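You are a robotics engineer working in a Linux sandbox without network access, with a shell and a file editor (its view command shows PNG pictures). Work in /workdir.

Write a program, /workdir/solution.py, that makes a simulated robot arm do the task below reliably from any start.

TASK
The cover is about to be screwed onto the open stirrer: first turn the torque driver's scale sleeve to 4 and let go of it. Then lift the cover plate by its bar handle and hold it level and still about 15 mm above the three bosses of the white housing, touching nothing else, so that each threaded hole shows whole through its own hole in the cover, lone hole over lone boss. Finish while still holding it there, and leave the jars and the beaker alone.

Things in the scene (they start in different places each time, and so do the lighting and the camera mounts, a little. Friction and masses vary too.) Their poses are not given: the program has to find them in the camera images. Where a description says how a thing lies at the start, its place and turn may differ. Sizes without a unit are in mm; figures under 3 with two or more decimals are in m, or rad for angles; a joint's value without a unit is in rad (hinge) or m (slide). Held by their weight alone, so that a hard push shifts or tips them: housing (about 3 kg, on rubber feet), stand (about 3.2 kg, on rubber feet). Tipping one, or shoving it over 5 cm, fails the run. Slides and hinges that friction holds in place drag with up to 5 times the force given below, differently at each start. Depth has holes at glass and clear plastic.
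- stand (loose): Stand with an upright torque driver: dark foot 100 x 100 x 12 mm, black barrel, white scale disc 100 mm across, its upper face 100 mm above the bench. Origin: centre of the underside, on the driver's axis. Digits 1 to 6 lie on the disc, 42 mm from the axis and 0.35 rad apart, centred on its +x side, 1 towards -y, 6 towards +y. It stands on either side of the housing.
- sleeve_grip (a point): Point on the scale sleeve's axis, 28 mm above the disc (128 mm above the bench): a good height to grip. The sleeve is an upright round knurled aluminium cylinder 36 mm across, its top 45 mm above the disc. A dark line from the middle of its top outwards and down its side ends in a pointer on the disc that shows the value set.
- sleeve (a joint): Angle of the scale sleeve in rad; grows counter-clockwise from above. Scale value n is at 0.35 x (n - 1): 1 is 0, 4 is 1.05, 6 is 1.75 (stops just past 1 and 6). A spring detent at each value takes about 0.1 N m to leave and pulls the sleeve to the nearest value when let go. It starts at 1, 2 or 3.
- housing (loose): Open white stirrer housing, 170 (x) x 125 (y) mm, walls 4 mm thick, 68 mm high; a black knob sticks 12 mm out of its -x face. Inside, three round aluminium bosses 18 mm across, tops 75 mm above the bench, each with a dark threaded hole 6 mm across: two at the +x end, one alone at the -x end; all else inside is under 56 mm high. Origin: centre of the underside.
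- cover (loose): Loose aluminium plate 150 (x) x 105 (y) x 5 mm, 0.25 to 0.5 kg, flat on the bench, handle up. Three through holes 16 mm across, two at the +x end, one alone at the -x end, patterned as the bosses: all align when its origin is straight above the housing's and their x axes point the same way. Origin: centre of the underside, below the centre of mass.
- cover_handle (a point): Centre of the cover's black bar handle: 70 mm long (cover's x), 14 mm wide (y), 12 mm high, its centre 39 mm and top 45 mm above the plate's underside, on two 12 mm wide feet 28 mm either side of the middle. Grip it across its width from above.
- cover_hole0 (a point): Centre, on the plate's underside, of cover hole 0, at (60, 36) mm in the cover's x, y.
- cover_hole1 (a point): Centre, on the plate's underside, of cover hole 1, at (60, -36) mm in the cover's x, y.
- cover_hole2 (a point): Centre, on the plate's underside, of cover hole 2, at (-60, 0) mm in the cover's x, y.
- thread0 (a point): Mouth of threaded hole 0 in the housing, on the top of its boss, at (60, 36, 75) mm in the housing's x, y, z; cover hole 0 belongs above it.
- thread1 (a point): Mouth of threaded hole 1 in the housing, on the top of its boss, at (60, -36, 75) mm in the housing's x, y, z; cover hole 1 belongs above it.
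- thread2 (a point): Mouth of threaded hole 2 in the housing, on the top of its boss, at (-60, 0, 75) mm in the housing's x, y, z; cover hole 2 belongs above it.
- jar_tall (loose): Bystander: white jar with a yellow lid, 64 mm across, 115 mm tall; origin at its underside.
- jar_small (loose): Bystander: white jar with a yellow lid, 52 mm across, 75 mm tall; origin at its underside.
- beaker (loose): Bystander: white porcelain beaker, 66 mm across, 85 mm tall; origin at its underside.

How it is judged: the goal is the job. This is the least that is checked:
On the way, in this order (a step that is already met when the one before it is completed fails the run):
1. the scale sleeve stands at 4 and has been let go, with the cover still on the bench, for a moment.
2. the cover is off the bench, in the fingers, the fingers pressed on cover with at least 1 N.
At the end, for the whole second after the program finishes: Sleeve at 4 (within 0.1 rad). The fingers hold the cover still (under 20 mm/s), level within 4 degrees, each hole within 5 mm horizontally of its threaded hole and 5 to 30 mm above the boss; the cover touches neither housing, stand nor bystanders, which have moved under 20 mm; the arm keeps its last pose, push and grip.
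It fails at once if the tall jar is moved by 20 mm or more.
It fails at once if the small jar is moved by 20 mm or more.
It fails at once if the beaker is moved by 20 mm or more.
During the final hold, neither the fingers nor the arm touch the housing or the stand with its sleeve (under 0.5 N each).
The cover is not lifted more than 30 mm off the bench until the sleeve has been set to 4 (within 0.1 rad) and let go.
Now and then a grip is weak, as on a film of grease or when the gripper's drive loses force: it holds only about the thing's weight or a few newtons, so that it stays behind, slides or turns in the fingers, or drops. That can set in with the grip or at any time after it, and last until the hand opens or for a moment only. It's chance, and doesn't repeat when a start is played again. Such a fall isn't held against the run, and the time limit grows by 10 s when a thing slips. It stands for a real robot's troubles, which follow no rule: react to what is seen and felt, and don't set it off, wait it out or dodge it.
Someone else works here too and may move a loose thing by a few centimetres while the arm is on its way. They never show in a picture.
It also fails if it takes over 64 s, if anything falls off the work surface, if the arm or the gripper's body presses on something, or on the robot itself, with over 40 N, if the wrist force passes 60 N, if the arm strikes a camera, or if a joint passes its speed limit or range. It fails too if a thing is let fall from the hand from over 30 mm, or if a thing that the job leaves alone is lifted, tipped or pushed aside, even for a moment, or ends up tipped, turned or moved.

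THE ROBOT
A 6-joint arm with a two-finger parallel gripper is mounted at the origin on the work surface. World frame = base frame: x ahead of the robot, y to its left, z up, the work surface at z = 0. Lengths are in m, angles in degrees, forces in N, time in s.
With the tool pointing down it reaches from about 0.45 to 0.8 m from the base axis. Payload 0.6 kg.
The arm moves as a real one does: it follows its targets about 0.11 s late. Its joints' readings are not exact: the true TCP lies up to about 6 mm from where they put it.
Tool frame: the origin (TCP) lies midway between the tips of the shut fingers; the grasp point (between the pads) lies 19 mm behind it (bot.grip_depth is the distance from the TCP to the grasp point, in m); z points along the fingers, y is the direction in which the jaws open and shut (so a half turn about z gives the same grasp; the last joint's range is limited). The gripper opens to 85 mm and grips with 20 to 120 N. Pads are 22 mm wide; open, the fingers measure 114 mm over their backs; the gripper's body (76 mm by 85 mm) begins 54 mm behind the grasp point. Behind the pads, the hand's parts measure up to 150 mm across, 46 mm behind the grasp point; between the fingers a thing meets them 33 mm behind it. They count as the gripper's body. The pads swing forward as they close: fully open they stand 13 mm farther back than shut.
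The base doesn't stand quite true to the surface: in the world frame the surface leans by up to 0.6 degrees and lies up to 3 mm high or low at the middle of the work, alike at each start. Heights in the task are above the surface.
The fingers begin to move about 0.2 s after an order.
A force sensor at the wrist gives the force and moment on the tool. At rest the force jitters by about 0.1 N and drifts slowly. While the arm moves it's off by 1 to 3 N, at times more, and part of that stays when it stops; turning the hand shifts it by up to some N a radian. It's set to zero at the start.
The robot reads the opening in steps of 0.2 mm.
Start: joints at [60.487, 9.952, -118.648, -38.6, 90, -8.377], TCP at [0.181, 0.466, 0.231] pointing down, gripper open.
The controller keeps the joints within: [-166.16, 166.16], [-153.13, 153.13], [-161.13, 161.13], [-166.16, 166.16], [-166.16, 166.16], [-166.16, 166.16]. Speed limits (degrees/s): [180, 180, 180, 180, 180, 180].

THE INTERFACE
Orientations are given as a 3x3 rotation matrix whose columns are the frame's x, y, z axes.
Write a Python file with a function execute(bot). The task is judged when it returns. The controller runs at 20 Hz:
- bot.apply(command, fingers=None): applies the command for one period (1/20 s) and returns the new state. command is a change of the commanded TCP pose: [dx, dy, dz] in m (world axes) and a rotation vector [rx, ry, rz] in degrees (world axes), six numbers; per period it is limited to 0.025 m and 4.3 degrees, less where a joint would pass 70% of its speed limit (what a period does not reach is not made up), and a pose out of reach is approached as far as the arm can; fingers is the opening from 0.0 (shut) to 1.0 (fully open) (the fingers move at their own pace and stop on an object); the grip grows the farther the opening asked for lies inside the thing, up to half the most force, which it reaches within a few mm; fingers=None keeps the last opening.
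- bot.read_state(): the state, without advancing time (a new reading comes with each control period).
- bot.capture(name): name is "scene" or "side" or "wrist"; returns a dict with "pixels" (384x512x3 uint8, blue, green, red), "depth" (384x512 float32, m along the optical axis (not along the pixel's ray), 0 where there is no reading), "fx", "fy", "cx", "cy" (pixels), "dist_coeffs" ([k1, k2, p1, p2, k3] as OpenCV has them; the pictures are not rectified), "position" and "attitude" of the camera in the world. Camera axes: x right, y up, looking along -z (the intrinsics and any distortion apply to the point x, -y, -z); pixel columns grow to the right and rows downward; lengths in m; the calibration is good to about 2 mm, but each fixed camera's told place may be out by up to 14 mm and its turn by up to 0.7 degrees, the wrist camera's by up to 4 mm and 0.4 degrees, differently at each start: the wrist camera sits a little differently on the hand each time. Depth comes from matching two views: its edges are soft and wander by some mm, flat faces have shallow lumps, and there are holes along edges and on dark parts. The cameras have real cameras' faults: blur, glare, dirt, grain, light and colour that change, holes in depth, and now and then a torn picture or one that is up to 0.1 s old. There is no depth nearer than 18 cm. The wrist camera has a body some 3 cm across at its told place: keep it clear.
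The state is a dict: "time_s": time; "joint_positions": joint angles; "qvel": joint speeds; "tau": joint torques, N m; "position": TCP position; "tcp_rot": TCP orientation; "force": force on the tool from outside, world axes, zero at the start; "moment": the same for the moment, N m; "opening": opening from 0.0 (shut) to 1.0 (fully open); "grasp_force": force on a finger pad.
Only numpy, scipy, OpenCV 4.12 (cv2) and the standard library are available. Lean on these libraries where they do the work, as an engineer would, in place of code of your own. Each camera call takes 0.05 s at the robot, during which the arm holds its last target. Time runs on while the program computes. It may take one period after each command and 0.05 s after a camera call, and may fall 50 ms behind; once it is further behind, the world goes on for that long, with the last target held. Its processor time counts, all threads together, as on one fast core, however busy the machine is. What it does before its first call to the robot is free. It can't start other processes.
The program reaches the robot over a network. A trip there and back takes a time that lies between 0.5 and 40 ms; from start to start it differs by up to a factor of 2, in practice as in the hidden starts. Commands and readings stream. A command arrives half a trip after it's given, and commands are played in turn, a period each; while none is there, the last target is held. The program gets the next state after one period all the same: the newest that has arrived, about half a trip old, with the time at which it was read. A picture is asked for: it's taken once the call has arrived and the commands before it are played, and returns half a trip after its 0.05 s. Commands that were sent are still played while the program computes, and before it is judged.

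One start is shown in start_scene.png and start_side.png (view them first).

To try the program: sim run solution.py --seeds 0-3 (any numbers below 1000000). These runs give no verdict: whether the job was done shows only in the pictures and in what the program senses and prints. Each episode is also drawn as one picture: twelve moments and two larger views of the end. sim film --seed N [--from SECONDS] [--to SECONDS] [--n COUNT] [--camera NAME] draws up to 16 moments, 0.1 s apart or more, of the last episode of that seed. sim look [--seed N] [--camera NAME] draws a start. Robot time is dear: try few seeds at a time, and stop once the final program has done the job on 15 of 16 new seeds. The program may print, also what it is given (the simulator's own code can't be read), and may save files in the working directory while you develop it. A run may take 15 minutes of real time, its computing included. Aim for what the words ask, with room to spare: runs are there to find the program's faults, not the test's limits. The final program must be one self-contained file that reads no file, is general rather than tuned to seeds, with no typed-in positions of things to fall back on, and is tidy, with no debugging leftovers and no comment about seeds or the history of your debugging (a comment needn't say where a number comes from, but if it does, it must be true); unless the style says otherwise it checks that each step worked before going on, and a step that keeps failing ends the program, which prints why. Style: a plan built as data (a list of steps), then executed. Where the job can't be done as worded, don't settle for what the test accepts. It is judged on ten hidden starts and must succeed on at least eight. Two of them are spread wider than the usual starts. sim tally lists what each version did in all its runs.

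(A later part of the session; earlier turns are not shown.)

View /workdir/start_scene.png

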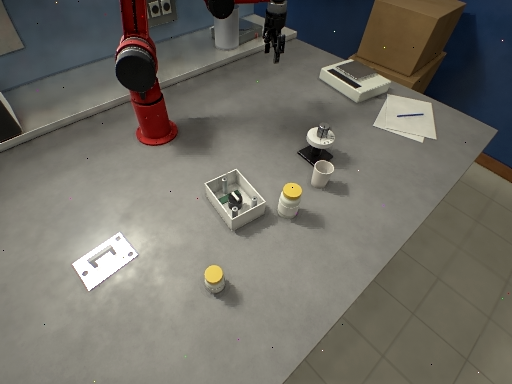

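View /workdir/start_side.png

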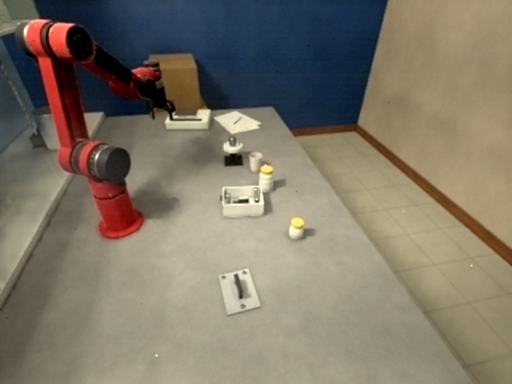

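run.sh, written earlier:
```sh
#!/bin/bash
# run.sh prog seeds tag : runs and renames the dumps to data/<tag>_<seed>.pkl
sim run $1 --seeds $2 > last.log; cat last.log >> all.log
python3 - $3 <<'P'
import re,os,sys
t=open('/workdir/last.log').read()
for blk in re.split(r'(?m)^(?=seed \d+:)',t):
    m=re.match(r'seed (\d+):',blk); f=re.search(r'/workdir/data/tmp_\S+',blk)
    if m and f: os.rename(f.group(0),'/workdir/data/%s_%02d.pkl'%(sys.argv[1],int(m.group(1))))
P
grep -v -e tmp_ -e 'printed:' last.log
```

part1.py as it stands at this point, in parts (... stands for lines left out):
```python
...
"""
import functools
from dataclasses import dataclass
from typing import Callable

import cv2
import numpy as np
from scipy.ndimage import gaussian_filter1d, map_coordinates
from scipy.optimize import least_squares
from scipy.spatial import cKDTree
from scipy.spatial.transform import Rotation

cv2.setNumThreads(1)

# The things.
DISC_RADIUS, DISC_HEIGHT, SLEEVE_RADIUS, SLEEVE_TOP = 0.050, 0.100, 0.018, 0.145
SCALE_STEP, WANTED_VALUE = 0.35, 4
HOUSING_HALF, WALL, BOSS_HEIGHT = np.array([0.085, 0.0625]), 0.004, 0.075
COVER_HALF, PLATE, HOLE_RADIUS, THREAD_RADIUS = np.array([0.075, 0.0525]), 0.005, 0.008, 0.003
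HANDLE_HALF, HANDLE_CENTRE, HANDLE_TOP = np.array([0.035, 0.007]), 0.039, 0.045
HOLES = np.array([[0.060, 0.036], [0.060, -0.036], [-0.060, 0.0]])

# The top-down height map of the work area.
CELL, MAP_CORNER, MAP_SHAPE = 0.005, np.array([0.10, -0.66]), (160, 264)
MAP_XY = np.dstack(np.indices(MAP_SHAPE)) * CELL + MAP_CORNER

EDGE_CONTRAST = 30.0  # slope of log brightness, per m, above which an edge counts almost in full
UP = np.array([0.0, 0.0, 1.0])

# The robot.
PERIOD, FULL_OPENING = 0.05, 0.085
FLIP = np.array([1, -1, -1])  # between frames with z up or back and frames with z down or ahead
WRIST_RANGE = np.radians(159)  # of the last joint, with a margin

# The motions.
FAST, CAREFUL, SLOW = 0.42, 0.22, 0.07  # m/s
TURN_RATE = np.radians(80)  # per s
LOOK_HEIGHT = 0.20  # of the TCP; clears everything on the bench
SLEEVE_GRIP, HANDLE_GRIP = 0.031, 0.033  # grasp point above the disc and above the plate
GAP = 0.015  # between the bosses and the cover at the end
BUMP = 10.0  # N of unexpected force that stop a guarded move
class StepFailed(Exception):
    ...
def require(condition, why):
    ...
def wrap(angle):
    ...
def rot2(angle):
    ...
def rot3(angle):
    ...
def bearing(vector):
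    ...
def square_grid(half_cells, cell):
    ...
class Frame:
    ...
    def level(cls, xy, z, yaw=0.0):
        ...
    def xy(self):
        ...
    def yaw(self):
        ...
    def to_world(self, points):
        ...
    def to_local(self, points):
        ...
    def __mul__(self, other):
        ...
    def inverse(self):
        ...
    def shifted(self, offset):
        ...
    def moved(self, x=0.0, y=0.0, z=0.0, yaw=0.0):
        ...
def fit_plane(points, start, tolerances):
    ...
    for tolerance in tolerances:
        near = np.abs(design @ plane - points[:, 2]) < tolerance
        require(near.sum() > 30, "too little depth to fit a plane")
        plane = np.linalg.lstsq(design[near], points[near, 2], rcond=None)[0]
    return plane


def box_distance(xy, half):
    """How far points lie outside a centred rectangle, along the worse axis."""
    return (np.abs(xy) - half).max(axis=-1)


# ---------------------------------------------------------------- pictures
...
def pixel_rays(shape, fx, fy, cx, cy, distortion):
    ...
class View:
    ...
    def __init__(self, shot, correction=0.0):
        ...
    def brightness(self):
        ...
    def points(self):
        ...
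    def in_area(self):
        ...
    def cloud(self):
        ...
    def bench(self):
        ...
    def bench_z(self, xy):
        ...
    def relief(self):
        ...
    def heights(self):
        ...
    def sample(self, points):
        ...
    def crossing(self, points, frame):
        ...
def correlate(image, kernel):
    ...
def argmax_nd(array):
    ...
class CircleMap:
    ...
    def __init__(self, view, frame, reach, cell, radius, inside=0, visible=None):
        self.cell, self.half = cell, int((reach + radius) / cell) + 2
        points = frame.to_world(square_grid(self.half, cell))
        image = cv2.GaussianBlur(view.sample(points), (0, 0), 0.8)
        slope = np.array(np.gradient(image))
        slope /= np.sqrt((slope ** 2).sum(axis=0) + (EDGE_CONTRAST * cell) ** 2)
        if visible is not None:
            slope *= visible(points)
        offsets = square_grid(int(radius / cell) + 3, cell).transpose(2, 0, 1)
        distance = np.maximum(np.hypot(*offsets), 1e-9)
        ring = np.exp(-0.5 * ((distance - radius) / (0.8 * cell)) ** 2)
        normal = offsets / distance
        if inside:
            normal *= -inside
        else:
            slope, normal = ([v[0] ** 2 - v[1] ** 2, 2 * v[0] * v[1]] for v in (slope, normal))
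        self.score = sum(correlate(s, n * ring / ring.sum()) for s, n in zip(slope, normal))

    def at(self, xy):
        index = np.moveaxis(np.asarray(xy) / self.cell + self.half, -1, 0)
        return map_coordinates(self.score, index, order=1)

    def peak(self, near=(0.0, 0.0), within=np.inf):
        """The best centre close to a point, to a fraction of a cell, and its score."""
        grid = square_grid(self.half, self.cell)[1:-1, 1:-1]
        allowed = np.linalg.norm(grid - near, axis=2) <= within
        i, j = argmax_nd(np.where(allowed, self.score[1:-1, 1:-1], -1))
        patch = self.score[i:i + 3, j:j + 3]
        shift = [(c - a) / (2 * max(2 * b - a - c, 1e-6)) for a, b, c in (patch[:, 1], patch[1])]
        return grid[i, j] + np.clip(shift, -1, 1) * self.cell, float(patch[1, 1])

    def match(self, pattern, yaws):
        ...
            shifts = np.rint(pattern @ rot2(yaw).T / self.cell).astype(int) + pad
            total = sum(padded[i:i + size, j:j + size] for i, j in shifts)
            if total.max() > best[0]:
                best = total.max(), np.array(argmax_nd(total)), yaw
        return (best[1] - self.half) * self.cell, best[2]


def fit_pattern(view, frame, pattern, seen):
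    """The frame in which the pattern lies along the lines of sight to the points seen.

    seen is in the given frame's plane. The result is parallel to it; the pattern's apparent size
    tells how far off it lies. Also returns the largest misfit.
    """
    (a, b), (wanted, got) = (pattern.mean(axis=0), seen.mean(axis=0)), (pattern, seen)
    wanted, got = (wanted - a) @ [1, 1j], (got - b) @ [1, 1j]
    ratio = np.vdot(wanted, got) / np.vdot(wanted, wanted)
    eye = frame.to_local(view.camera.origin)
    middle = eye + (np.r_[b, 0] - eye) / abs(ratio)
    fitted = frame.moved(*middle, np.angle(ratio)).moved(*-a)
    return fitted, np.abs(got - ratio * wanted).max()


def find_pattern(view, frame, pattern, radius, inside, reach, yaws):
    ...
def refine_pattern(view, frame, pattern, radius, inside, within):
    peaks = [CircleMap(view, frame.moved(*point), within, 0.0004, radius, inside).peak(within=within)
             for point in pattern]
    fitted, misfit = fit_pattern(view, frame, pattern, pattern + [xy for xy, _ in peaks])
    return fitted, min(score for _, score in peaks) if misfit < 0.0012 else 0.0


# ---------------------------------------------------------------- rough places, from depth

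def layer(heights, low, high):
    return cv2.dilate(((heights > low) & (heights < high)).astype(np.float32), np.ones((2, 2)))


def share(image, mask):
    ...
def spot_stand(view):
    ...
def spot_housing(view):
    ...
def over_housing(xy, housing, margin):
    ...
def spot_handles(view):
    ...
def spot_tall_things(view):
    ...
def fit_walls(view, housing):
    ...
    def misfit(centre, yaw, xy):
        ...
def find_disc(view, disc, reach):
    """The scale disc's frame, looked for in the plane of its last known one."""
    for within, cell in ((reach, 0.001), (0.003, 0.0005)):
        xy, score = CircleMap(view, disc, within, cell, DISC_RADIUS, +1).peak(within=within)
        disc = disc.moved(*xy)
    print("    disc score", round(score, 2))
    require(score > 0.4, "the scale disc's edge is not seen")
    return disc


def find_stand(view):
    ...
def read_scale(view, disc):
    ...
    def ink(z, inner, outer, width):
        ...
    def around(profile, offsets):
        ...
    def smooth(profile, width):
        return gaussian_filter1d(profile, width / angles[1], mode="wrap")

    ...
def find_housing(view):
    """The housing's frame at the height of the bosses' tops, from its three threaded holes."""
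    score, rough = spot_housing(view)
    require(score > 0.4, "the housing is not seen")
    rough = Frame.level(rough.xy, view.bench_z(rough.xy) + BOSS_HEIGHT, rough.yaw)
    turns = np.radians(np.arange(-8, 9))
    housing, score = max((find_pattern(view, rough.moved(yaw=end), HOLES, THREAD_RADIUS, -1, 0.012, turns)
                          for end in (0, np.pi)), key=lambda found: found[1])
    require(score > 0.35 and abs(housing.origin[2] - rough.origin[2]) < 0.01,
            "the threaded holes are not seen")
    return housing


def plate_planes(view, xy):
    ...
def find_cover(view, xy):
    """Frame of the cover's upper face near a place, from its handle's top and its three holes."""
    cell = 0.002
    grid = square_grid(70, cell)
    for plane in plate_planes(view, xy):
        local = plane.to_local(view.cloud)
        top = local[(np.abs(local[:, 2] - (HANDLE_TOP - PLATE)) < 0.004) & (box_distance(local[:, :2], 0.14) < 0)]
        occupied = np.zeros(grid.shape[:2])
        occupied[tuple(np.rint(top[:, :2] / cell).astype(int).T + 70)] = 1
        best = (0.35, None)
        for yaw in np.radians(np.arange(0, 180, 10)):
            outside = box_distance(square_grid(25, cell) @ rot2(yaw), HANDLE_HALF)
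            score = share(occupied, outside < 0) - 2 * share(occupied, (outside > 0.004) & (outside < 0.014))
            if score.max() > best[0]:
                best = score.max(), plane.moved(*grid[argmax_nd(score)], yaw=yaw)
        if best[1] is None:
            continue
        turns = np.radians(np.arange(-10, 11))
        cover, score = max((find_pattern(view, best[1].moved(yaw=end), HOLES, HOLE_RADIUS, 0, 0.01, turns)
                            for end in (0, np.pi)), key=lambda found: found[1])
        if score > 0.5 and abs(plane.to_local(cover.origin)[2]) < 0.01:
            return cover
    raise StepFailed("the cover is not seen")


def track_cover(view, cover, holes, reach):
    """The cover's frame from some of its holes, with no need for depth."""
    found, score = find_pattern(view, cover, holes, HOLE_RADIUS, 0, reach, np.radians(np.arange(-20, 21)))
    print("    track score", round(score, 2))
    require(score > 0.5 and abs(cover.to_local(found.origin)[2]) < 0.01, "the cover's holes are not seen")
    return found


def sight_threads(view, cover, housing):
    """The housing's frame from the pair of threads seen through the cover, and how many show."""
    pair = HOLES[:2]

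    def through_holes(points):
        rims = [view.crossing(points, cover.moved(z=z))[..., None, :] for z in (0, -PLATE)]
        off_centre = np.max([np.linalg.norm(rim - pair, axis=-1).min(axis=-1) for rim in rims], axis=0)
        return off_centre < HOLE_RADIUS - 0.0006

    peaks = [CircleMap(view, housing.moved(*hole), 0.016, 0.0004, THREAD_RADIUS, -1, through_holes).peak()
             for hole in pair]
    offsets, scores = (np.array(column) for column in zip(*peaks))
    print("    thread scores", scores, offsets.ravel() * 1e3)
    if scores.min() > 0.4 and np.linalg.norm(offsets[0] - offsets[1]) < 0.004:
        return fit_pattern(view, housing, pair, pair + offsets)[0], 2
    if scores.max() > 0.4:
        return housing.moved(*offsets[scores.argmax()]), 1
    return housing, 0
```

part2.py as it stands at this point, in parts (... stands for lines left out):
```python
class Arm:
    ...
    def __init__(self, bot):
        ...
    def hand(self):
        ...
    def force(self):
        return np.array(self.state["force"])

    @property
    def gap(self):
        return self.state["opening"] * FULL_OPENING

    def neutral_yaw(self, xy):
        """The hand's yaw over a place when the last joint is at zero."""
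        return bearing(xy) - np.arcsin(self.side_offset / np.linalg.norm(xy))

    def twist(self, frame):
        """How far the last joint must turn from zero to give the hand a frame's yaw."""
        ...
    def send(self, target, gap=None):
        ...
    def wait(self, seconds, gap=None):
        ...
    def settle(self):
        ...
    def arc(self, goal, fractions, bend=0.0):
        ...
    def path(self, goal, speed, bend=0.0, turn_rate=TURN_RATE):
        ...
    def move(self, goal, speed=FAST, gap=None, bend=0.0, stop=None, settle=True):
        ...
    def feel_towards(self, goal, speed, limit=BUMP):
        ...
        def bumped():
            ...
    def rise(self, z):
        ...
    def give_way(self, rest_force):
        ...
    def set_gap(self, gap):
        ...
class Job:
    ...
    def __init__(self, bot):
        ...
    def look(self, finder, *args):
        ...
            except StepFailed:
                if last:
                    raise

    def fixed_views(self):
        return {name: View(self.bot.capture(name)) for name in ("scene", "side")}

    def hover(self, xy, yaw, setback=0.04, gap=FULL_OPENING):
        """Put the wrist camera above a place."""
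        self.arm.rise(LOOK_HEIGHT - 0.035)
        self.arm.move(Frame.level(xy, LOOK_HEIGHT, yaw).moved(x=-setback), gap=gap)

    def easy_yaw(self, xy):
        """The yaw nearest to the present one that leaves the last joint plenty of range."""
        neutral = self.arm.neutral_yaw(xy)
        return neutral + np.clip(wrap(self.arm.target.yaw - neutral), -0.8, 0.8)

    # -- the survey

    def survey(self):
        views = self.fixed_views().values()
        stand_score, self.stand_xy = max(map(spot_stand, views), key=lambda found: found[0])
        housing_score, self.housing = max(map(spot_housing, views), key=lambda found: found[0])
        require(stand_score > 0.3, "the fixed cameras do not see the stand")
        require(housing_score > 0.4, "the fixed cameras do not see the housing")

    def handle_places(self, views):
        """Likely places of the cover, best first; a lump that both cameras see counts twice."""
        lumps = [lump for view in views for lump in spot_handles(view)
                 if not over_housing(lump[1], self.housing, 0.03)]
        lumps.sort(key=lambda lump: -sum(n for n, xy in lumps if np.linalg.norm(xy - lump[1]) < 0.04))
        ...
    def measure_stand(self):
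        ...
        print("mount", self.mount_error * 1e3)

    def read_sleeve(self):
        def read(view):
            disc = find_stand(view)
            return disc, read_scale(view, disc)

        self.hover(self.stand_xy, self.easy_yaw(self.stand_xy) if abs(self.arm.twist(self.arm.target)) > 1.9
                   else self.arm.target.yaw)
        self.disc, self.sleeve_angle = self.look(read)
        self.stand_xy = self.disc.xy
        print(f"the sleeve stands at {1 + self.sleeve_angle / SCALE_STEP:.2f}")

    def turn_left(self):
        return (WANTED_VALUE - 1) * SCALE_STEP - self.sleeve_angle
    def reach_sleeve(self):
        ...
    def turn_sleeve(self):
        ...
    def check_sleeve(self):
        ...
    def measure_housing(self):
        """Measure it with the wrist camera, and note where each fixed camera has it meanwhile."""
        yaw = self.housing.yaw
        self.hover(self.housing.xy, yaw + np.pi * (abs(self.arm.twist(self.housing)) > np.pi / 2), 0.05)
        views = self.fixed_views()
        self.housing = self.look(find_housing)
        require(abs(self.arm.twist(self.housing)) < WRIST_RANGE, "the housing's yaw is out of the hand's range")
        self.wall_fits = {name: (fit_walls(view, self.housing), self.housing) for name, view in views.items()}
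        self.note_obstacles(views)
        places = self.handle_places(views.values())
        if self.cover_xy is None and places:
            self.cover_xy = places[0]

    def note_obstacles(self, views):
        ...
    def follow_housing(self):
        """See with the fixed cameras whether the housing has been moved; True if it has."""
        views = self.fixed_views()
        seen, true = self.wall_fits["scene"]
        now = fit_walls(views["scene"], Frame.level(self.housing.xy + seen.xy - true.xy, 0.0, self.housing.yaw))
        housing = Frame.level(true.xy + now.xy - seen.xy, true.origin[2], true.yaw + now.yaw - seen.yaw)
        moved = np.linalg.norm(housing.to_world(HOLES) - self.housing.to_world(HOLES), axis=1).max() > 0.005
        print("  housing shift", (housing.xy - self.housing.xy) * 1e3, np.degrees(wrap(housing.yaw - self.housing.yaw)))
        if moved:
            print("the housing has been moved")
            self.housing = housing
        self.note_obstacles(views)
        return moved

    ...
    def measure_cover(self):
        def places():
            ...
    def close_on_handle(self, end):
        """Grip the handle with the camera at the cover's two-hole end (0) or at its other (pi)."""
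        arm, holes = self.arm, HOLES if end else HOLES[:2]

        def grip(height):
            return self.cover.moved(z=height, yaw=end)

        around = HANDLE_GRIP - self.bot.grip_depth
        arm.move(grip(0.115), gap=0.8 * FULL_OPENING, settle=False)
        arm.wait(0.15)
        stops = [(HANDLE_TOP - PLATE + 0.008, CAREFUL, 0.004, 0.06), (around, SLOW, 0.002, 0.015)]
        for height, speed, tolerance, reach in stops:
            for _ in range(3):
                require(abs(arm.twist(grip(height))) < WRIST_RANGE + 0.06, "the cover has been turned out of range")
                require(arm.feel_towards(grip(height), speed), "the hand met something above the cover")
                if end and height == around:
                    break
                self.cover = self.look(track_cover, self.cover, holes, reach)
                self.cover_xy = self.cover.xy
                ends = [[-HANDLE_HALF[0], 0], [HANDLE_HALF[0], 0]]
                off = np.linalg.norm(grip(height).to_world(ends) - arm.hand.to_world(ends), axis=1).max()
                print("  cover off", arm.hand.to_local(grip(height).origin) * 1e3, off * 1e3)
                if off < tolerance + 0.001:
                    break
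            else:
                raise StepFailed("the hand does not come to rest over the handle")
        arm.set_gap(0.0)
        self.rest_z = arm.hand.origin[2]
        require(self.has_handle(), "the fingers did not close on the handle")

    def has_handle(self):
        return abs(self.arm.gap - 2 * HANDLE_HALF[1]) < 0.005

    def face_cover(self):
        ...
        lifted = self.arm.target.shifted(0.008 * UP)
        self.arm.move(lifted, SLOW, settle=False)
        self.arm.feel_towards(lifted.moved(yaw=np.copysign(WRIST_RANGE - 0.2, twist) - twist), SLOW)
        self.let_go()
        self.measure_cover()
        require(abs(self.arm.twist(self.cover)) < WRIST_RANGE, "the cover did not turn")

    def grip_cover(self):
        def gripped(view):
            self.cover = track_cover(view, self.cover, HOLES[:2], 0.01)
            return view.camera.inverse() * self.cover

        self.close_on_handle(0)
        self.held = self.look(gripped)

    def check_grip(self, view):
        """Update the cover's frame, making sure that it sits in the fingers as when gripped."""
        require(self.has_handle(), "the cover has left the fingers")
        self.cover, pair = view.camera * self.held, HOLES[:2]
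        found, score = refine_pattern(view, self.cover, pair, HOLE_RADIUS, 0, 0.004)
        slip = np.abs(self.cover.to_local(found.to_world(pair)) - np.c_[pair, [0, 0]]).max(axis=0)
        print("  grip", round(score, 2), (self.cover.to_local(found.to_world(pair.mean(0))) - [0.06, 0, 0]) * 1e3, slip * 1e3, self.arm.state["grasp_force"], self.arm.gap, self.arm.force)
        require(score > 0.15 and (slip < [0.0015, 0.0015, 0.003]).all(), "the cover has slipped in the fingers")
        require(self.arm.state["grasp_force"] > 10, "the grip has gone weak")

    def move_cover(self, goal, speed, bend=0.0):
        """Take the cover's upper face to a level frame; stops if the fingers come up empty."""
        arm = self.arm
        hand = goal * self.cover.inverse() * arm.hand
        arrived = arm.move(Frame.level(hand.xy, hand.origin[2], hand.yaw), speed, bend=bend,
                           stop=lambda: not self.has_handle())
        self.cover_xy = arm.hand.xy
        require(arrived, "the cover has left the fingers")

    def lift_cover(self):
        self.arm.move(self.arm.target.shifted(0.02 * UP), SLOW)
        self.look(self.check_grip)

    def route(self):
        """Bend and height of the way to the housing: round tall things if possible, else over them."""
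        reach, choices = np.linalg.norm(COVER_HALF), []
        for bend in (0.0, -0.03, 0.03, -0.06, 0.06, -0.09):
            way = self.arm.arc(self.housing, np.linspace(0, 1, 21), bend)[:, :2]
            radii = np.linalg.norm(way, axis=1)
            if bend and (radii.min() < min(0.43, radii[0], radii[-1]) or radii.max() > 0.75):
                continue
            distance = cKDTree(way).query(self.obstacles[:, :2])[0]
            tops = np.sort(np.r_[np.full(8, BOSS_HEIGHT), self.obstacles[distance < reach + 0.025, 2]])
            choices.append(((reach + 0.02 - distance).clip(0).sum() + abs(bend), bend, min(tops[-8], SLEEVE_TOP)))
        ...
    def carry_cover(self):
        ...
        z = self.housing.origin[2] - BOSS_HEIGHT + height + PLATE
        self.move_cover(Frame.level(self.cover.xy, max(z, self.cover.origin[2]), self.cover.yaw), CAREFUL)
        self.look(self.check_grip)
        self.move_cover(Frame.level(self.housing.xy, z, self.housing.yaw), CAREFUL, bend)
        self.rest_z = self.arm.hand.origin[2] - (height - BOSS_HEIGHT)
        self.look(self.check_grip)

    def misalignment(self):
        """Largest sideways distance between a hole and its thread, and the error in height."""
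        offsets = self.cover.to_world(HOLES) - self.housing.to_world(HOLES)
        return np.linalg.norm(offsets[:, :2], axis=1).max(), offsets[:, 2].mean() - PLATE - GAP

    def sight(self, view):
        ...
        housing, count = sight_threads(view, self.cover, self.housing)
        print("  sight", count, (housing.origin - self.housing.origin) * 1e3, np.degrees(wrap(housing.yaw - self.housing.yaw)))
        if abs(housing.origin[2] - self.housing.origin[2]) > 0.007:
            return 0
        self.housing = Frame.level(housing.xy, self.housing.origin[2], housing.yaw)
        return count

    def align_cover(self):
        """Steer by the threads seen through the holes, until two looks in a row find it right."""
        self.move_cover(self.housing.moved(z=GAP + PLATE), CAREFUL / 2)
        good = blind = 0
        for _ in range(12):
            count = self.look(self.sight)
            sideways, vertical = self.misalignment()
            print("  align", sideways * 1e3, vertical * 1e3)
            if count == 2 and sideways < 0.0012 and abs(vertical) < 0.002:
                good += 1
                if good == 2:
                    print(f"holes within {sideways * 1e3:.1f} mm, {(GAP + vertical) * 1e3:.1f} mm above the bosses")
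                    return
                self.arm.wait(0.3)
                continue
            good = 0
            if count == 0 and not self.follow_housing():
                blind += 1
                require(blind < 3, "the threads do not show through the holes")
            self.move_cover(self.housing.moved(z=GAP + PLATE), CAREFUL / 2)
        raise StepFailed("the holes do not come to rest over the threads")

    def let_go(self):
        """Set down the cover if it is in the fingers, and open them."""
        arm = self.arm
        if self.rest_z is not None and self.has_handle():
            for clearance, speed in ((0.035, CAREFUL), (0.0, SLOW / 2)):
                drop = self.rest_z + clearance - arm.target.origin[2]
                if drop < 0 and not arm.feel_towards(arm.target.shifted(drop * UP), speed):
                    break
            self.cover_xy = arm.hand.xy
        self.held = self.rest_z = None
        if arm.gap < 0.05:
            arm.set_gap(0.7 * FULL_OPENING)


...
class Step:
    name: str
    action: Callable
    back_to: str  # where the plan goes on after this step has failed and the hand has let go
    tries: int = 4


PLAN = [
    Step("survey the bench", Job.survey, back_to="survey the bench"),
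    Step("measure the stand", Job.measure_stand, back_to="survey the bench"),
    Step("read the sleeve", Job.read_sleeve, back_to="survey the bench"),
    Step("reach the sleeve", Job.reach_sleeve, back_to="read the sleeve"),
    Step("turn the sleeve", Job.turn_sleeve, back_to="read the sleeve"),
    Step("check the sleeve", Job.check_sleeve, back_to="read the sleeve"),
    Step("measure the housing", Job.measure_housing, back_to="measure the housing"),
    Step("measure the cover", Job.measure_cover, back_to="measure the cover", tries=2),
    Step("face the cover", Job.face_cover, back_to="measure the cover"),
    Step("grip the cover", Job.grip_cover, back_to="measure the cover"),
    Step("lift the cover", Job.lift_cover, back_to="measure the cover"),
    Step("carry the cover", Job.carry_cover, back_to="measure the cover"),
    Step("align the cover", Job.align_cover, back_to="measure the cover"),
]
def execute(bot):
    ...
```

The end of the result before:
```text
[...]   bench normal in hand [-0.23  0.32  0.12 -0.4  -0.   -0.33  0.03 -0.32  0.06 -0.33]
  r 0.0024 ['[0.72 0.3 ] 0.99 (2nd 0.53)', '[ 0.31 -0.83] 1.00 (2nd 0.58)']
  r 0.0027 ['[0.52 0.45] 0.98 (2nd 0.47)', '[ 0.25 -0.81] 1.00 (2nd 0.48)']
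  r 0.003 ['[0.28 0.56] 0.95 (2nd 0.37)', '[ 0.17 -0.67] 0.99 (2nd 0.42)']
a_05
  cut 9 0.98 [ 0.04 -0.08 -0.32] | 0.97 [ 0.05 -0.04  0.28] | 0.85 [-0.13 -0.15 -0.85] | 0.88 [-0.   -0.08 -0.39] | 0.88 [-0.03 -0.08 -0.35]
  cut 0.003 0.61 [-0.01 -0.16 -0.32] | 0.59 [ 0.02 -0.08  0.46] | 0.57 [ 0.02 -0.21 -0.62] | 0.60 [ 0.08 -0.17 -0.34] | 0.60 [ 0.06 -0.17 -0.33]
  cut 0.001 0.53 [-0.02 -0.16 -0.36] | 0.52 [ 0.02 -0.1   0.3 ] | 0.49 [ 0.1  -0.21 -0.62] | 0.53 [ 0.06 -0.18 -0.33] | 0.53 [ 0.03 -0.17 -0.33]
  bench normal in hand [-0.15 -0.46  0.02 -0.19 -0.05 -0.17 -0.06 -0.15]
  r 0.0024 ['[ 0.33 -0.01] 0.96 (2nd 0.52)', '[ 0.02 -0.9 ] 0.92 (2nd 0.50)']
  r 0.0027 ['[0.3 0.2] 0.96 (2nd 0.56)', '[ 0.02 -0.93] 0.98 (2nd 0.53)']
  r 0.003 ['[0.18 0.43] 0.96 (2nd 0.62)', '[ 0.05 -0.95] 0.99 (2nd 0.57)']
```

```bash
cd /workdir; python3 - <<'E'
import re
def rep(t,a,b):
    assert t.count(a)==1,(t.count(a),a); return t.replace(a,b)
t=open('part1.py').read()
t=rep(t,"np.radians(159)","np.radians(162)")
a=t.index('def fit_pattern');b=t.index('# ---------------------------------------------------------------- rough')
t=t[:a]+'''def fit_pattern(view, frame, pattern, peaks):
    """The frame of a pattern, given the offset and score of each of its circles in a nearby frame.

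    The result is parallel to that frame; the pattern's apparent size tells how far off it lies.
    Also returns the weakest circle's score, or 0 if the circles do not form the pattern.
    """
    offsets, scores = zip(*peaks)
    seen = pattern + offsets
    centre, seen_centre = pattern.mean(axis=0), seen.mean(axis=0)
    wanted, got = (pattern - centre) @ [1, 1j], (seen - seen_centre) @ [1, 1j]
    ratio = np.vdot(wanted, got) / np.vdot(wanted, wanted)
    eye = frame.to_local(view.camera.origin)
    middle = eye + (np.r_[seen_centre, 0] - eye) / abs(ratio)
    fitted = frame.moved(*middle, np.angle(ratio)).moved(*-centre)
    return fitted, min(scores) if np.abs(got - ratio * wanted).max() < 0.0012 else 0.0


def find_pattern(view, frame, pattern, radius, inside, reach, max_turn):
    """Look for a pattern of circles near a frame; returns what fit_pattern does."""
    centre = pattern.mean(axis=0)
    frame, span = frame.moved(*centre), np.linalg.norm(pattern - centre, axis=1).max()
    coarse = CircleMap(view, frame, span + reach, 0.001, radius, inside)
    xy, yaw = coarse.match(pattern - centre, np.arange(-max_turn, max_turn, np.radians(1)))
    frame = frame.moved(*xy, yaw=yaw).moved(*-centre)
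    peaks = [CircleMap(view, frame.moved(*point), 0.003, 0.0004, radius, inside).peak() for point in pattern]
    return fit_pattern(view, frame, pattern, peaks)


def find_three_holes(view, frame, radius, inside):
    """The pattern of the three holes near a frame that may be half a turn out."""
    return max((find_pattern(view, frame.moved(yaw=end), HOLES, radius, inside, 0.012, 0.17)
                for end in (0, np.pi)), key=lambda found: found[1])


'''+t[b:]
t=rep(t,'''        self.cell, self.half = cell, int((reach + radius) / cell) + 2''','''        self.reach, self.cell, self.half = reach, cell, int((reach + radius) / cell) + 3''')
t=rep(t,'''    def at(self, xy):
        index = np.moveaxis(np.asarray(xy) / self.cell + self.half, -1, 0)
        return map_coordinates(self.score, index, order=1)

    def peak(self, near=(0.0, 0.0), within=np.inf):
        """The best centre close to a point, to a fraction of a cell, and its score."""''','''    def peak(self):
        """The best centre within reach, to a fraction of a cell, and its score."""''')
t=rep(t,"np.linalg.norm(grid - near, axis=2) <= within","np.linalg.norm(grid, axis=2) <= self.reach")
t=rep(t,"gaussian_filter1d, map_coordinates","gaussian_filter1d")
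t=rep(t,".peak(within=within)",".peak()")
t=rep(t,'''    turns = np.radians(np.arange(-8, 9))
    housing, score = max((find_pattern(view, rough.moved(yaw=end), HOLES, THREAD_RADIUS, -1, 0.012, turns)
                          for end in (0, np.pi)), key=lambda found: found[1])
    require(score > 0.35 and''','''    housing, score = find_three_holes(view, rough, THREAD_RADIUS, -1)
    print("    housing score", round(score, 2))  # DBG
    require(score > 0.5 and''')
t=rep(t,'''        turns = np.radians(np.arange(-10, 11))
        cover, score = max((find_pattern(view, best[1].moved(yaw=end), HOLES, HOLE_RADIUS, 0, 0.01, turns)
                            for end in (0, np.pi)), key=lambda found: found[1])
''','''        cover, score = find_three_holes(view, best[1], HOLE_RADIUS, 0)
        print("    cover score", round(best[0], 2), round(score, 2), cover.origin * 1e3, cover.axes[:, 2])  # DBG
''')
t=rep(t,"reach, np.radians(np.arange(-20, 21)))","reach, 0.45)")
t=rep(t,'print("    track score", round(score, 2))','print("    track score", round(score, 2))  # DBG')
t=rep(t,'print("    disc score", round(score, 2))','print("    disc score", round(score, 2))  # DBG')
t=rep(t,"HOLES = np.array([[0.060, 0.036], [0.060, -0.036], [-0.060, 0.0]])\n","HOLES = np.array([[0.060, 0.036], [0.060, -0.036], [-0.060, 0.0]])\nPAIR = HOLES[:2]\n")
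a=t.index('def sight_threads')
t=t[:a]+'''def find_held_cover(view, cover):
    """The cover's frame from the near rims of its pair of holes; their far walls show two edges."""
    def near_rim(hole):
        frame = cover.moved(*hole)
        eye = frame.to_local(view.camera.origin)[:2]
        return CircleMap(view, frame, 0.004, 0.0004, HOLE_RADIUS, 0,
                         lambda points: frame.to_local(points)[..., :2] @ eye > -0.003 * np.linalg.norm(eye))

    return fit_pattern(view, cover, PAIR, [near_rim(hole).peak() for hole in PAIR])


def sight_threads(view, cover, housing):
    """The housing's frame from the pair of threads seen through the cover, and how many show."""
    def through_holes(points):
        rims = [view.crossing(points, cover.moved(z=z))[..., None, :] for z in (0, -PLATE)]
        off_centre = np.max([np.linalg.norm(rim - PAIR, axis=-1).min(axis=-1) for rim in rims], axis=0)
        return off_centre < HOLE_RADIUS - 0.0006

    peaks = [CircleMap(view, housing.moved(*hole), 0.012, 0.0004, THREAD_RADIUS, -1, through_holes).peak()
             for hole in PAIR]
    print("    threads", [(xy * 1e3, round(s, 2)) for xy, s in peaks])  # DBG
    found, score = fit_pattern(view, housing, PAIR, peaks)
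    if score > 0.55 and np.linalg.norm(peaks[0][0] - peaks[1][0]) < 0.003:
        return Frame.level(found.xy, housing.origin[2], found.yaw), 2
    offset, score = max(peaks, key=lambda peak: peak[1])
    return (housing.moved(*offset), 1) if score > 0.72 else (housing, 0)

'''
open('part1.py','w').write(t)

t=open('part2.py').read()
t=re.sub(r'(?m)^(\s*print\("(?:mount|  )[^\n]*)$',r'\1  # DBG',t)
t=rep(t,'''        self.hover(self.stand_xy, self.easy_yaw(self.stand_xy) if abs(self.arm.twist(self.arm.target)) > 1.9
                   else self.arm.target.yaw)
''','''        self.hover(self.stand_xy, self.easy_yaw(self.stand_xy))
''')
t=rep(t,'''    def survey(self):
        views = self.fixed_views().values()
        stand_score, self.stand_xy = max(map(spot_stand, views), key=lambda found: found[0])
        housing_score, self.housing = max(map(spot_housing, views), key=lambda found: found[0])
        require(stand_score > 0.3, "the fixed cameras do not see the stand")
        require(housing_score > 0.4, "the fixed cameras do not see the housing")
''','''    def survey(self, spotter, least_score):
        score, place = max(map(spotter, self.fixed_views().values()), key=lambda found: found[0])
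        require(score > least_score, "neither fixed camera sees it")
        return place

    def survey_stand(self):
        self.stand_xy = self.survey(spot_stand, 0.3)

    def survey_housing(self):
        self.housing = self.survey(spot_housing, 0.4)
''')
t=rep(t,'''np.pi / 2), 0.05)
        views = self.fixed_views()
        self.housing = self.look(find_housing)
''','''np.pi / 2))
        before, views = self.look(find_housing), self.fixed_views()
        self.housing = self.look(find_housing)
        require(sideways_shift(before, self.housing) < 0.002, "the housing moved between two looks")
''')
t=rep(t,'''    def hover(self, xy, yaw, setback=0.04, gap=FULL_OPENING):''','''    def hover(self, xy, yaw):''')
t=rep(t,"moved(x=-setback), gap=gap)","moved(x=-0.04), gap=FULL_OPENING)")
t=rep(t,"moved = np.linalg.norm(housing.to_world(HOLES) - self.housing.to_world(HOLES), axis=1).max() > 0.005","moved = sideways_shift(housing, self.housing) > 0.004")
t=rep(t,"HOLES if end else HOLES[:2]","HOLES if end else PAIR")
t=rep(t,"WRIST_RANGE + 0.06","WRIST_RANGE + 0.04")
t=rep(t,'''        require(self.has_handle(), "the fingers did not close on the handle")

    def has_handle(self):
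        return abs(self.arm.gap - 2 * HANDLE_HALF[1]) < 0.005
''','''        require(abs(arm.gap - 2 * HANDLE_HALF[1]) < 0.005, "the fingers did not close on the handle")
''')
t=rep(t,'''    def neutral_yaw''','''    def is_empty(self):
        """Whether the fingers have shut on nothing."""
        return self.gap < 0.004

    def neutral_yaw''')
a=t.index('    def grip_cover');b=t.index('    def route')
t=t[:a]+'''    def grip_cover(self):
        def in_camera(view):
            self.cover, score = find_held_cover(view, track_cover(view, self.cover, PAIR, 0.01))
            require(score > 0.15, "the cover's holes are not seen")
            return view.camera.inverse() * self.cover

        self.close_on_handle(0)
        self.held = self.look(in_camera)

    def check_grip(self, view):
        """Update the cover's frame and make sure that it sits in the fingers as when gripped.

        Returns how far it seems to have slid down, which is a little off with the holes' background.
        """
        require(not self.arm.is_empty(), "the cover has left the fingers")
        self.cover = view.camera * self.held
        found, score = find_held_cover(view, self.cover)
        slip = self.cover.to_local(found.to_world(PAIR)) - np.c_[PAIR, [0, 0]]
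        print("  grip", round(score, 2), slip.mean(0) * 1e3, round(self.arm.state["grasp_force"]), round(self.arm.gap * 1e3, 1), self.arm.force)  # DBG
        require(score > 0.15 and (np.abs(slip) < [0.0013, 0.0015, 0.003]).all(),
                "the cover has slipped in the fingers")
        require(self.arm.state["grasp_force"] > 10, "the grip has gone weak")
        return -slip[:, 2].mean()

    def move_cover(self, goal, speed, bend=0.0):
        """Take the cover's upper face to a level frame; stops if the fingers come up empty."""
        arm = self.arm
        hand = goal * self.cover.inverse() * arm.hand
        arrived = arm.move(Frame.level(hand.xy, hand.origin[2], hand.yaw), speed, bend=bend, stop=arm.is_empty)
        self.cover_xy = arm.hand.xy
        require(arrived, "the cover has left the fingers")

    def lift_cover(self):
        require(self.arm.feel_towards(self.arm.target.shifted(0.02 * UP), SLOW, 2 * BUMP), "the cover is caught")
        self.look(self.check_grip)

'''+t[b:]
a=t.index('    def misalignment');b=t.index('    def let_go')
t=t[:a]+'''    def align_cover(self):
        """Steer by the threads seen through the holes, until two looks find it right and still."""
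        def sight(view):
            return self.check_grip(view), *sight_threads(view, self.cover, self.housing)

        last_slip = None
        for _ in range(10):
            if last_slip is None:
                self.move_cover(self.housing.moved(z=GAP + PLATE), CAREFUL / 2)
            else:
                self.arm.wait(0.5)
            slip, housing, threads = self.look(sight)
            if threads == 2 or not self.follow_housing():
                self.housing = housing
            offset = sideways_shift(self.cover, self.housing)
            gap = self.cover.to_world(HOLES)[:, 2].mean() - PLATE - self.housing.origin[2]
            print("  align", threads, round(offset * 1e3, 1), round(gap * 1e3, 1))  # DBG
            if offset > 0.0015 or abs(gap - GAP) > 0.002:
                last_slip = None
            elif last_slip is None:
                last_slip = slip
            else:
                require(abs(slip - last_slip) < 0.0008, "the cover is creeping in the fingers")
                print(f"holes {offset * 1e3:.1f} mm off and {gap * 1e3:.1f} mm above the bosses; "
                      f"{threads} of the 2 threads in view seen through their holes")
                return
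        raise StepFailed("the holes do not come to rest over the threads")

'''+t[b:]
t=rep(t,"if self.rest_z is not None and self.has_handle():","if self.rest_z is not None and not arm.is_empty():")
t=rep(t,'''    Step("survey the bench", Job.survey, back_to="survey the bench"),
    Step("measure the stand", Job.measure_stand, back_to="survey the bench"),
    Step("read the sleeve", Job.read_sleeve, back_to="survey the bench"),''','''    Step("find the stand", Job.survey_stand, back_to="find the stand"),
    Step("measure the stand", Job.measure_stand, back_to="measure the stand"),
    Step("read the sleeve", Job.read_sleeve, back_to="measure the stand"),''')
t=rep(t,'''    Step("measure the housing", Job.measure_housing, back_to="measure the housing"),''','''    Step("find the housing", Job.survey_housing, back_to="find the housing"),
    Step("measure the housing", Job.measure_housing, back_to="find the housing"),''')
open('part2.py','w').write(t)
t=open('part1.py').read()
t=rep(t,'''def box_distance''','''def sideways_shift(a, b):
    """The largest horizontal distance between the three holes as two frames place them."""
    return np.linalg.norm((a.to_world(HOLES) - b.to_world(HOLES))[:, :2], axis=1).max()


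def box_distance''')
open('part1.py','w').write(t)
E
cat > mk.sh <<'E'
cat part1.py part2.py > sol.py; cat sol.py tail.py > dev.py; grep -v '# DBG' sol.py > solution.py
E
sh mk.sh
cat > inj1.py <<'E'

# fault injection: housing "was" elsewhere until arrival; then one false slip at the end
_carry, _align, _n = Job.carry_cover, Job.align_cover, [0, 0]
_follow = Job.follow_housing
def carry(self):
    if _n[0] == 0:
        _n[0] = 1
        d = np.array([0.02, -0.022]); mv = lambda f: Frame.level(f.xy + d, f.origin[2], f.yaw + 0.12)
        self.housing = mv(self.housing)
        self.wall_fits = {k: (mv(a), mv(b)) for k, (a, b) in self.wall_fits.items()}
        Job.follow_housing = lambda s: False
        _carry(self)
        Job.follow_housing = _follow
    else: _carry(self)
def align(self):
    _align(self)
    if _n[1] == 0:
        _n[1] = 1; raise StepFailed("injected slip")
PLAN[-2] = Step(PLAN[-2].name, carry, PLAN[-2].back_to); PLAN[-1] = Step(PLAN[-1].name, align, PLAN[-1].back_to)
E
cat dev.py inj1.py > dev1.py; ./run.sh dev1.py 6-7 b
```

```text
seed 6: ran (54.93 s, 1.35 s of it while the program computed)
  peaks (forces smoothed over 0.04 s; joint_speed as a share of its limit): {'wrist_N': 5.06, 'joint_speed': 0.49}
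      0.0 s: find the stand
      0.0 s: measure the stand
        disc score 0.95
        disc score 0.96
    mount [ 0.66 -2.35  0.  ]
      4.9 s: read the sleeve
        disc score 0.96
    the sleeve stands at 2.99
      5.5 s: reach the sleeve
        disc score 0.92
      sleeve off [ 0.19 -0.38]
        disc score 0.56
      sleeve off [ 0.01 -0.31]
      8.5 s: turn the sleeve
     11.8 s: check the sleeve
        disc score 0.95
    the sleeve stands at 3.99
     13.6 s: find the housing
     13.6 s: measure the housing
        housing score 0.99
        housing score 0.99
     15.6 s: measure the cover
        cover score 0.93 0.94 [571.47 254.11   2.86] [0. 0. 1.]
     17.6 s: face the cover
     17.6 s: grip the cover
        track score 0.96
      cover off [ 0.67  0.36 -1.13] 1.4046875625389676
        track score 0.97
      cover off [0.11 0.25 0.2 ] 0.3875781886032589
        track score 0.97
     23.0 s: lift the cover
      grip 0.53 [  0.39  -0.13 -16.54] 32 12.3 [-0.15 -0.54 -1.67]
      grip 0.51 [  0.46  -0.09 -16.7 ] 32 12.3 [-0.15 -0.54 -1.67]
    could not lift the cover: the cover has slipped in the fingers
     26.3 s: measure the cover
        cover score 0.93 0.9 [571.5  254.39   3.24] [0. 0. 1.]
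     28.5 s: face the cover
     28.5 s: grip the cover
        track score 0.96
      cover off [ 1.02 -0.28 -1.18] 1.6114689173839678
        track score 0.96
      cover off [0.06 0.18 0.4 ] 0.4833712694137933
        track score 0.97
     33.3 s: lift the cover
      grip 0.6 [-0.01  0.06 -0.31] 60 12.6 [ 0.1  -0.43 -3.03]
     34.4 s: carry the cover
      route -0.03 0.10120558728804327
      grip 0.55 [0.04 0.02 0.28] 60 12.6 [-0.32 -0.88 -3.3 ]
      grip 0.51 [-0.21  0.21 -1.12] 60 12.6 [ 0.13 -0.69 -3.18]
     37.8 s: align the cover
      grip 0.38 [-0.51  0.23 -0.8 ] 60 12.6 [ 0.04 -0.11 -2.62]
        threads [(array([1.46, 0.79]), 0.64), (array([0.82, 1.09]), 0.59)]
      align 2 2.7 13.7
      grip 0.49 [-0.12  0.2  -0.87] 60 12.6 [-0.3  -0.23 -2.89]
        threads [(array([-0.28, -0.  ]), 0.65), (array([1.05, 0.5 ]), 0.53)]
      housing shift [-20.07  22.15] -6.9384336974568015
    the housing has been moved
      align 0 34.2 14.6
      grip 0.52 [-0.23  0.11 -1.31] 60 12.6 [ 0.02 -0.55 -2.81]
        threads [(array([-0.81, -0.18]), 0.68), (array([-0.09, -1.67]), 0.96)]
      align 2 2.4 15.5
      grip 0.55 [-0.31  0.17 -1.17] 60 12.6 [ 0.17 -0.39 -3.13]
        threads [(array([-0.26,  0.29]), 0.92), (array([-0.12, -0.69]), 0.96)]
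      align 2 0.6 14.8
      grip 0.53 [-0.34  0.17 -1.12] 60 12.6 [-0.08 -0.48 -3.21]
        threads [(array([-0.07,  0.53]), 0.93), (array([-0.25, -0.2 ]), 0.96)]
      align 2 0.2 14.8
    holes 0.2 mm off and 14.8 mm above the bosses; 2 of the 2 threads in view seen through their holes
    could not align the cover: injected slip
     43.2 s: measure the cover
        cover score 0.93 0.9 [483.88  -5.82  77.84] [ 0.   -0.01  1.  ]
     45.1 s: face the cover
     45.1 s: grip the cover
        track score 0.86
      cover off [-0.15 -0.07 -0.43] 0.5619639289961863
        track score 0.9
      cover off [ 0.22 -0.24 -0.13] 0.358833131972536
        track score 0.9
     49.7 s: lift the cover
      grip 0.56 [ 0.07 -0.06 -0.48] 60 12.8 [ 0.5  -0.28 -3.23]
     50.8 s: carry the cover
      housing shift [ 0.2  -0.34] 0.6874925342606082
      route 0.0 0.1
      grip 0.53 [ 0.09 -0.06 -0.74] 60 12.8 [ 0.16 -0.21 -3.05]
      grip 0.53 [ 0.1  -0.07 -0.55] 60 12.8 [ 0.26 -0.37 -3.31]
     52.2 s: align the cover
      grip 0.55 [ 0.13 -0.05 -0.4 ] 60 12.8 [-0.11 -0.18 -3.06]
        threads [(array([-0.05,  0.04]), 0.97), (array([-0.02, -0.39]), 0.98)]
      align 2 0.3 14.7
      grip 0.55 [ 0.1  -0.05 -0.27] 60 12.8 [ 0.04 -0.11 -3.15]
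        threads [(array([-0.23,  0.17]), 0.96), (array([-0.02, -0.23]), 0.97)]
      align 2 0.4 14.6
    holes 0.4 mm off and 14.6 mm above the bosses; 2 of the 2 threads in view seen through their holes
     53.4 s: done, holding the cover
seed 7: stopped at 63.21 s: the program stopped with an error, or used up its computing time (63.21 s, 1.18 s of it while the program computed)
  peaks (forces smoothed over 0.04 s; joint_speed as a share of its limit): {'wrist_N': 5.97, 'joint_speed': 0.45}
    Traceback (most recent call last):
      File "/workdir/dev1.py", line 1074, in execute
    OSError: [Errno 27] File too large
      0.0 s: find the stand
      0.0 s: measure the stand
        disc score 0.99
        disc score 0.99
    mount [-0.05 -0.37  0.  ]
      3.3 s: read the sleeve
        disc score 0.99
    the sleeve stands at 0.98
      3.9 s: reach the sleeve
        disc score 0.95
      sleeve off [ 0.67 -0.18]
        disc score 0.86
      sleeve off [ 0.01 -0.  ]
      6.8 s: turn the sleeve
     11.1 s: check the sleeve
        disc score 0.99
    the sleeve stands at 3.99
     12.9 s: find the housing
     12.9 s: measure the housing
        housing score 0.99
        housing score 0.99
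     14.7 s: measure the cover
        cover score 0.94 0.96 [ 539.06 -393.23    0.11] [0. 0. 1.]
     17.1 s: face the cover
     17.1 s: grip the cover
        track score 0.96
      cover off [ 0.53  0.26 -0.37] 0.7134650400142104
        track score 0.96
      cover off [-0.09  0.18 -0.3 ] 0.36098751187118383
        track score 0.96
     22.2 s: lift the cover
      grip 0.56 [  0.05   0.26 -17.15] 10 13.5 [ 0.48 -0.71  0.43]
      grip 0.56 [  0.06   0.24 -17.08] 10 13.5 [ 0.48 -0.71  0.43]
    could not lift the cover: the cover has slipped in the fingers
     25.5 s: measure the cover
        cover score 0.94 0.95 [ 539.29 -393.12    0.42] [0. 0. 1.]
     27.7 s: face the cover
     27.7 s: grip the cover
        track score 0.96
      cover off [ 0.11  0.51 -0.4 ] 0.6761866238907795
        track score 0.95
      cover off [-0.04  0.28 -0.24] 0.37344087872605725
        track score 0.96
     32.5 s: lift the cover
      grip 0.55 [  0.03   0.26 -17.17] 8 13.5 [ 0.63 -0.28  0.73]
      grip 0.55 [  0.06   0.19 -16.89] 8 13.5 [ 0.63 -0.28  0.73]
    could not lift the cover: the cover has slipped in the fingers
     35.8 s: measure the cover
        cover score 0.94 0.95 [ 539.49 -393.02    0.42] [0. 0. 1.]
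     38.0 s: face the cover
     38.0 s: grip the cover
        track score 0.96
      cover off [ 0.11  0.6  -0.32] 0.6869901390314214
        track score 0.95
      cover off [-0.06  0.32 -0.44] 0.549760554483976
        track score 0.96
     42.8 s: lift the cover
      grip 0.61 [ 0.02  0.09 -0.46] 60 12.8 [ 0.14 -0.15 -3.09]
     43.9 s: carry the cover
      route -0.09 0.10195158030218143
      grip 0.56 [0.09 0.   0.16] 60 12.8 [-0.02 -0.37 -3.07]
      grip 0.49 [-0.13  0.16 -1.41] 60 12.8 [-0.2  -0.46 -2.49]
     48.0 s: align the cover
      grip 0.55 [-0.12  0.15 -1.41] 60 12.8 [ 0.14 -0.33 -2.4 ]
        threads [(array([2.83, 1.99]), 0.73), (array([-0.96, -2.86]), 0.67)]
      housing shift [-19.58  22.67] -7.813790290402374
    the housing has been moved
      align 1 37.0 14.5
      grip 0.59 [ 0.04  0.06 -0.89] 60 12.8 [ 0.33 -0.74 -2.98]
        threads [(array([-1.21,  0.63]), 0.9), (array([0.35, 0.21]), 0.96)]
      align 2 2.3 14.9
      grip 0.6 [-0.06  0.05 -1.03] 60 12.8 [ 0.08 -0.54 -2.32]
        threads [(array([-0.01,  0.47]), 0.74), (array([-0.08, -0.28]), 0.97)]
      align 2 0.3 15.0
      grip 0.6 [-0.04  0.05 -1.01] 60 12.8 [ 0.1  -0.55 -2.78]
        threads [(array([0.18, 0.34]), 0.8), (array([-0.11, -0.22]), 0.96)]
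      align 2 0.6 15.0
    holes 0.6 mm off and 15.0 mm above the bosses; 2 of the 2 threads in view seen through their holes
    could not align the cover: injected slip
     52.9 s: measure the cover
        cover score 0.92 0.93 [532.45  26.66  75.77] [ 0. -0.  1.]
     54.8 s: face the cover
     54.8 s: grip the cover
        track score 0.96
      cover off [-0.03 -0.17 -1.15] 1.2105307812607244
        track score 0.95
      cover off [ 0.12 -0.16  0.29] 0.3623721369919334
        track score 0.94
     59.4 s: lift the cover
      grip 0.59 [ 0.23 -0.04  0.15] 58 12.8 [ 0.11 -0.58 -2.81]
     60.5 s: carry the cover
      housing shift [0.07 0.95] -0.3858398727550296
      route 0.0 0.1
      grip 0.58 [ 0.19 -0.04 -0.18] 58 12.8 [-0.25 -0.61 -2.87]
      grip 0.58 [ 0.18 -0.04 -0.18] 58 12.8 [-0.04 -0.48 -2.76]
     61.9 s: align the cover
      grip 0.58 [ 0.3  -0.05  0.24] 58 12.8 [ 0.12 -0.52 -2.73]
        threads [(array([0.24, 0.4 ]), 0.76), (array([ 0.03, -0.28]), 0.95)]
      align 2 0.3 14.9
      grip 0.59 [ 0.29 -0.05  0.27] 58 12.8 [-0.26 -0.54 -2.76]
        threads [(array([-0.09,  0.25]), 0.82), (array([ 0.  , -0.29]), 0.95)]
      align 2 0.3 14.7
    holes 0.3 mm off and 14.7 mm above the bosses; 2 of the 2 threads in view seen through their holes
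     63.1 s: done, holding the cover
seed 6 drawn, picture: /workdir/pics/film_30_6.png
seed 7 drawn, picture: /workdir/pics/film_30_7.png
2 run
Traceback (most recent call last):
  File "<stdin>", line 5, in <module>
FileNotFoundError: [Errno 2] No such file or directory: "/workdir/data/tmp_%d.pkl'%(time.time()*1e6);" -> '/workdir/data/b_07.pkl'
```

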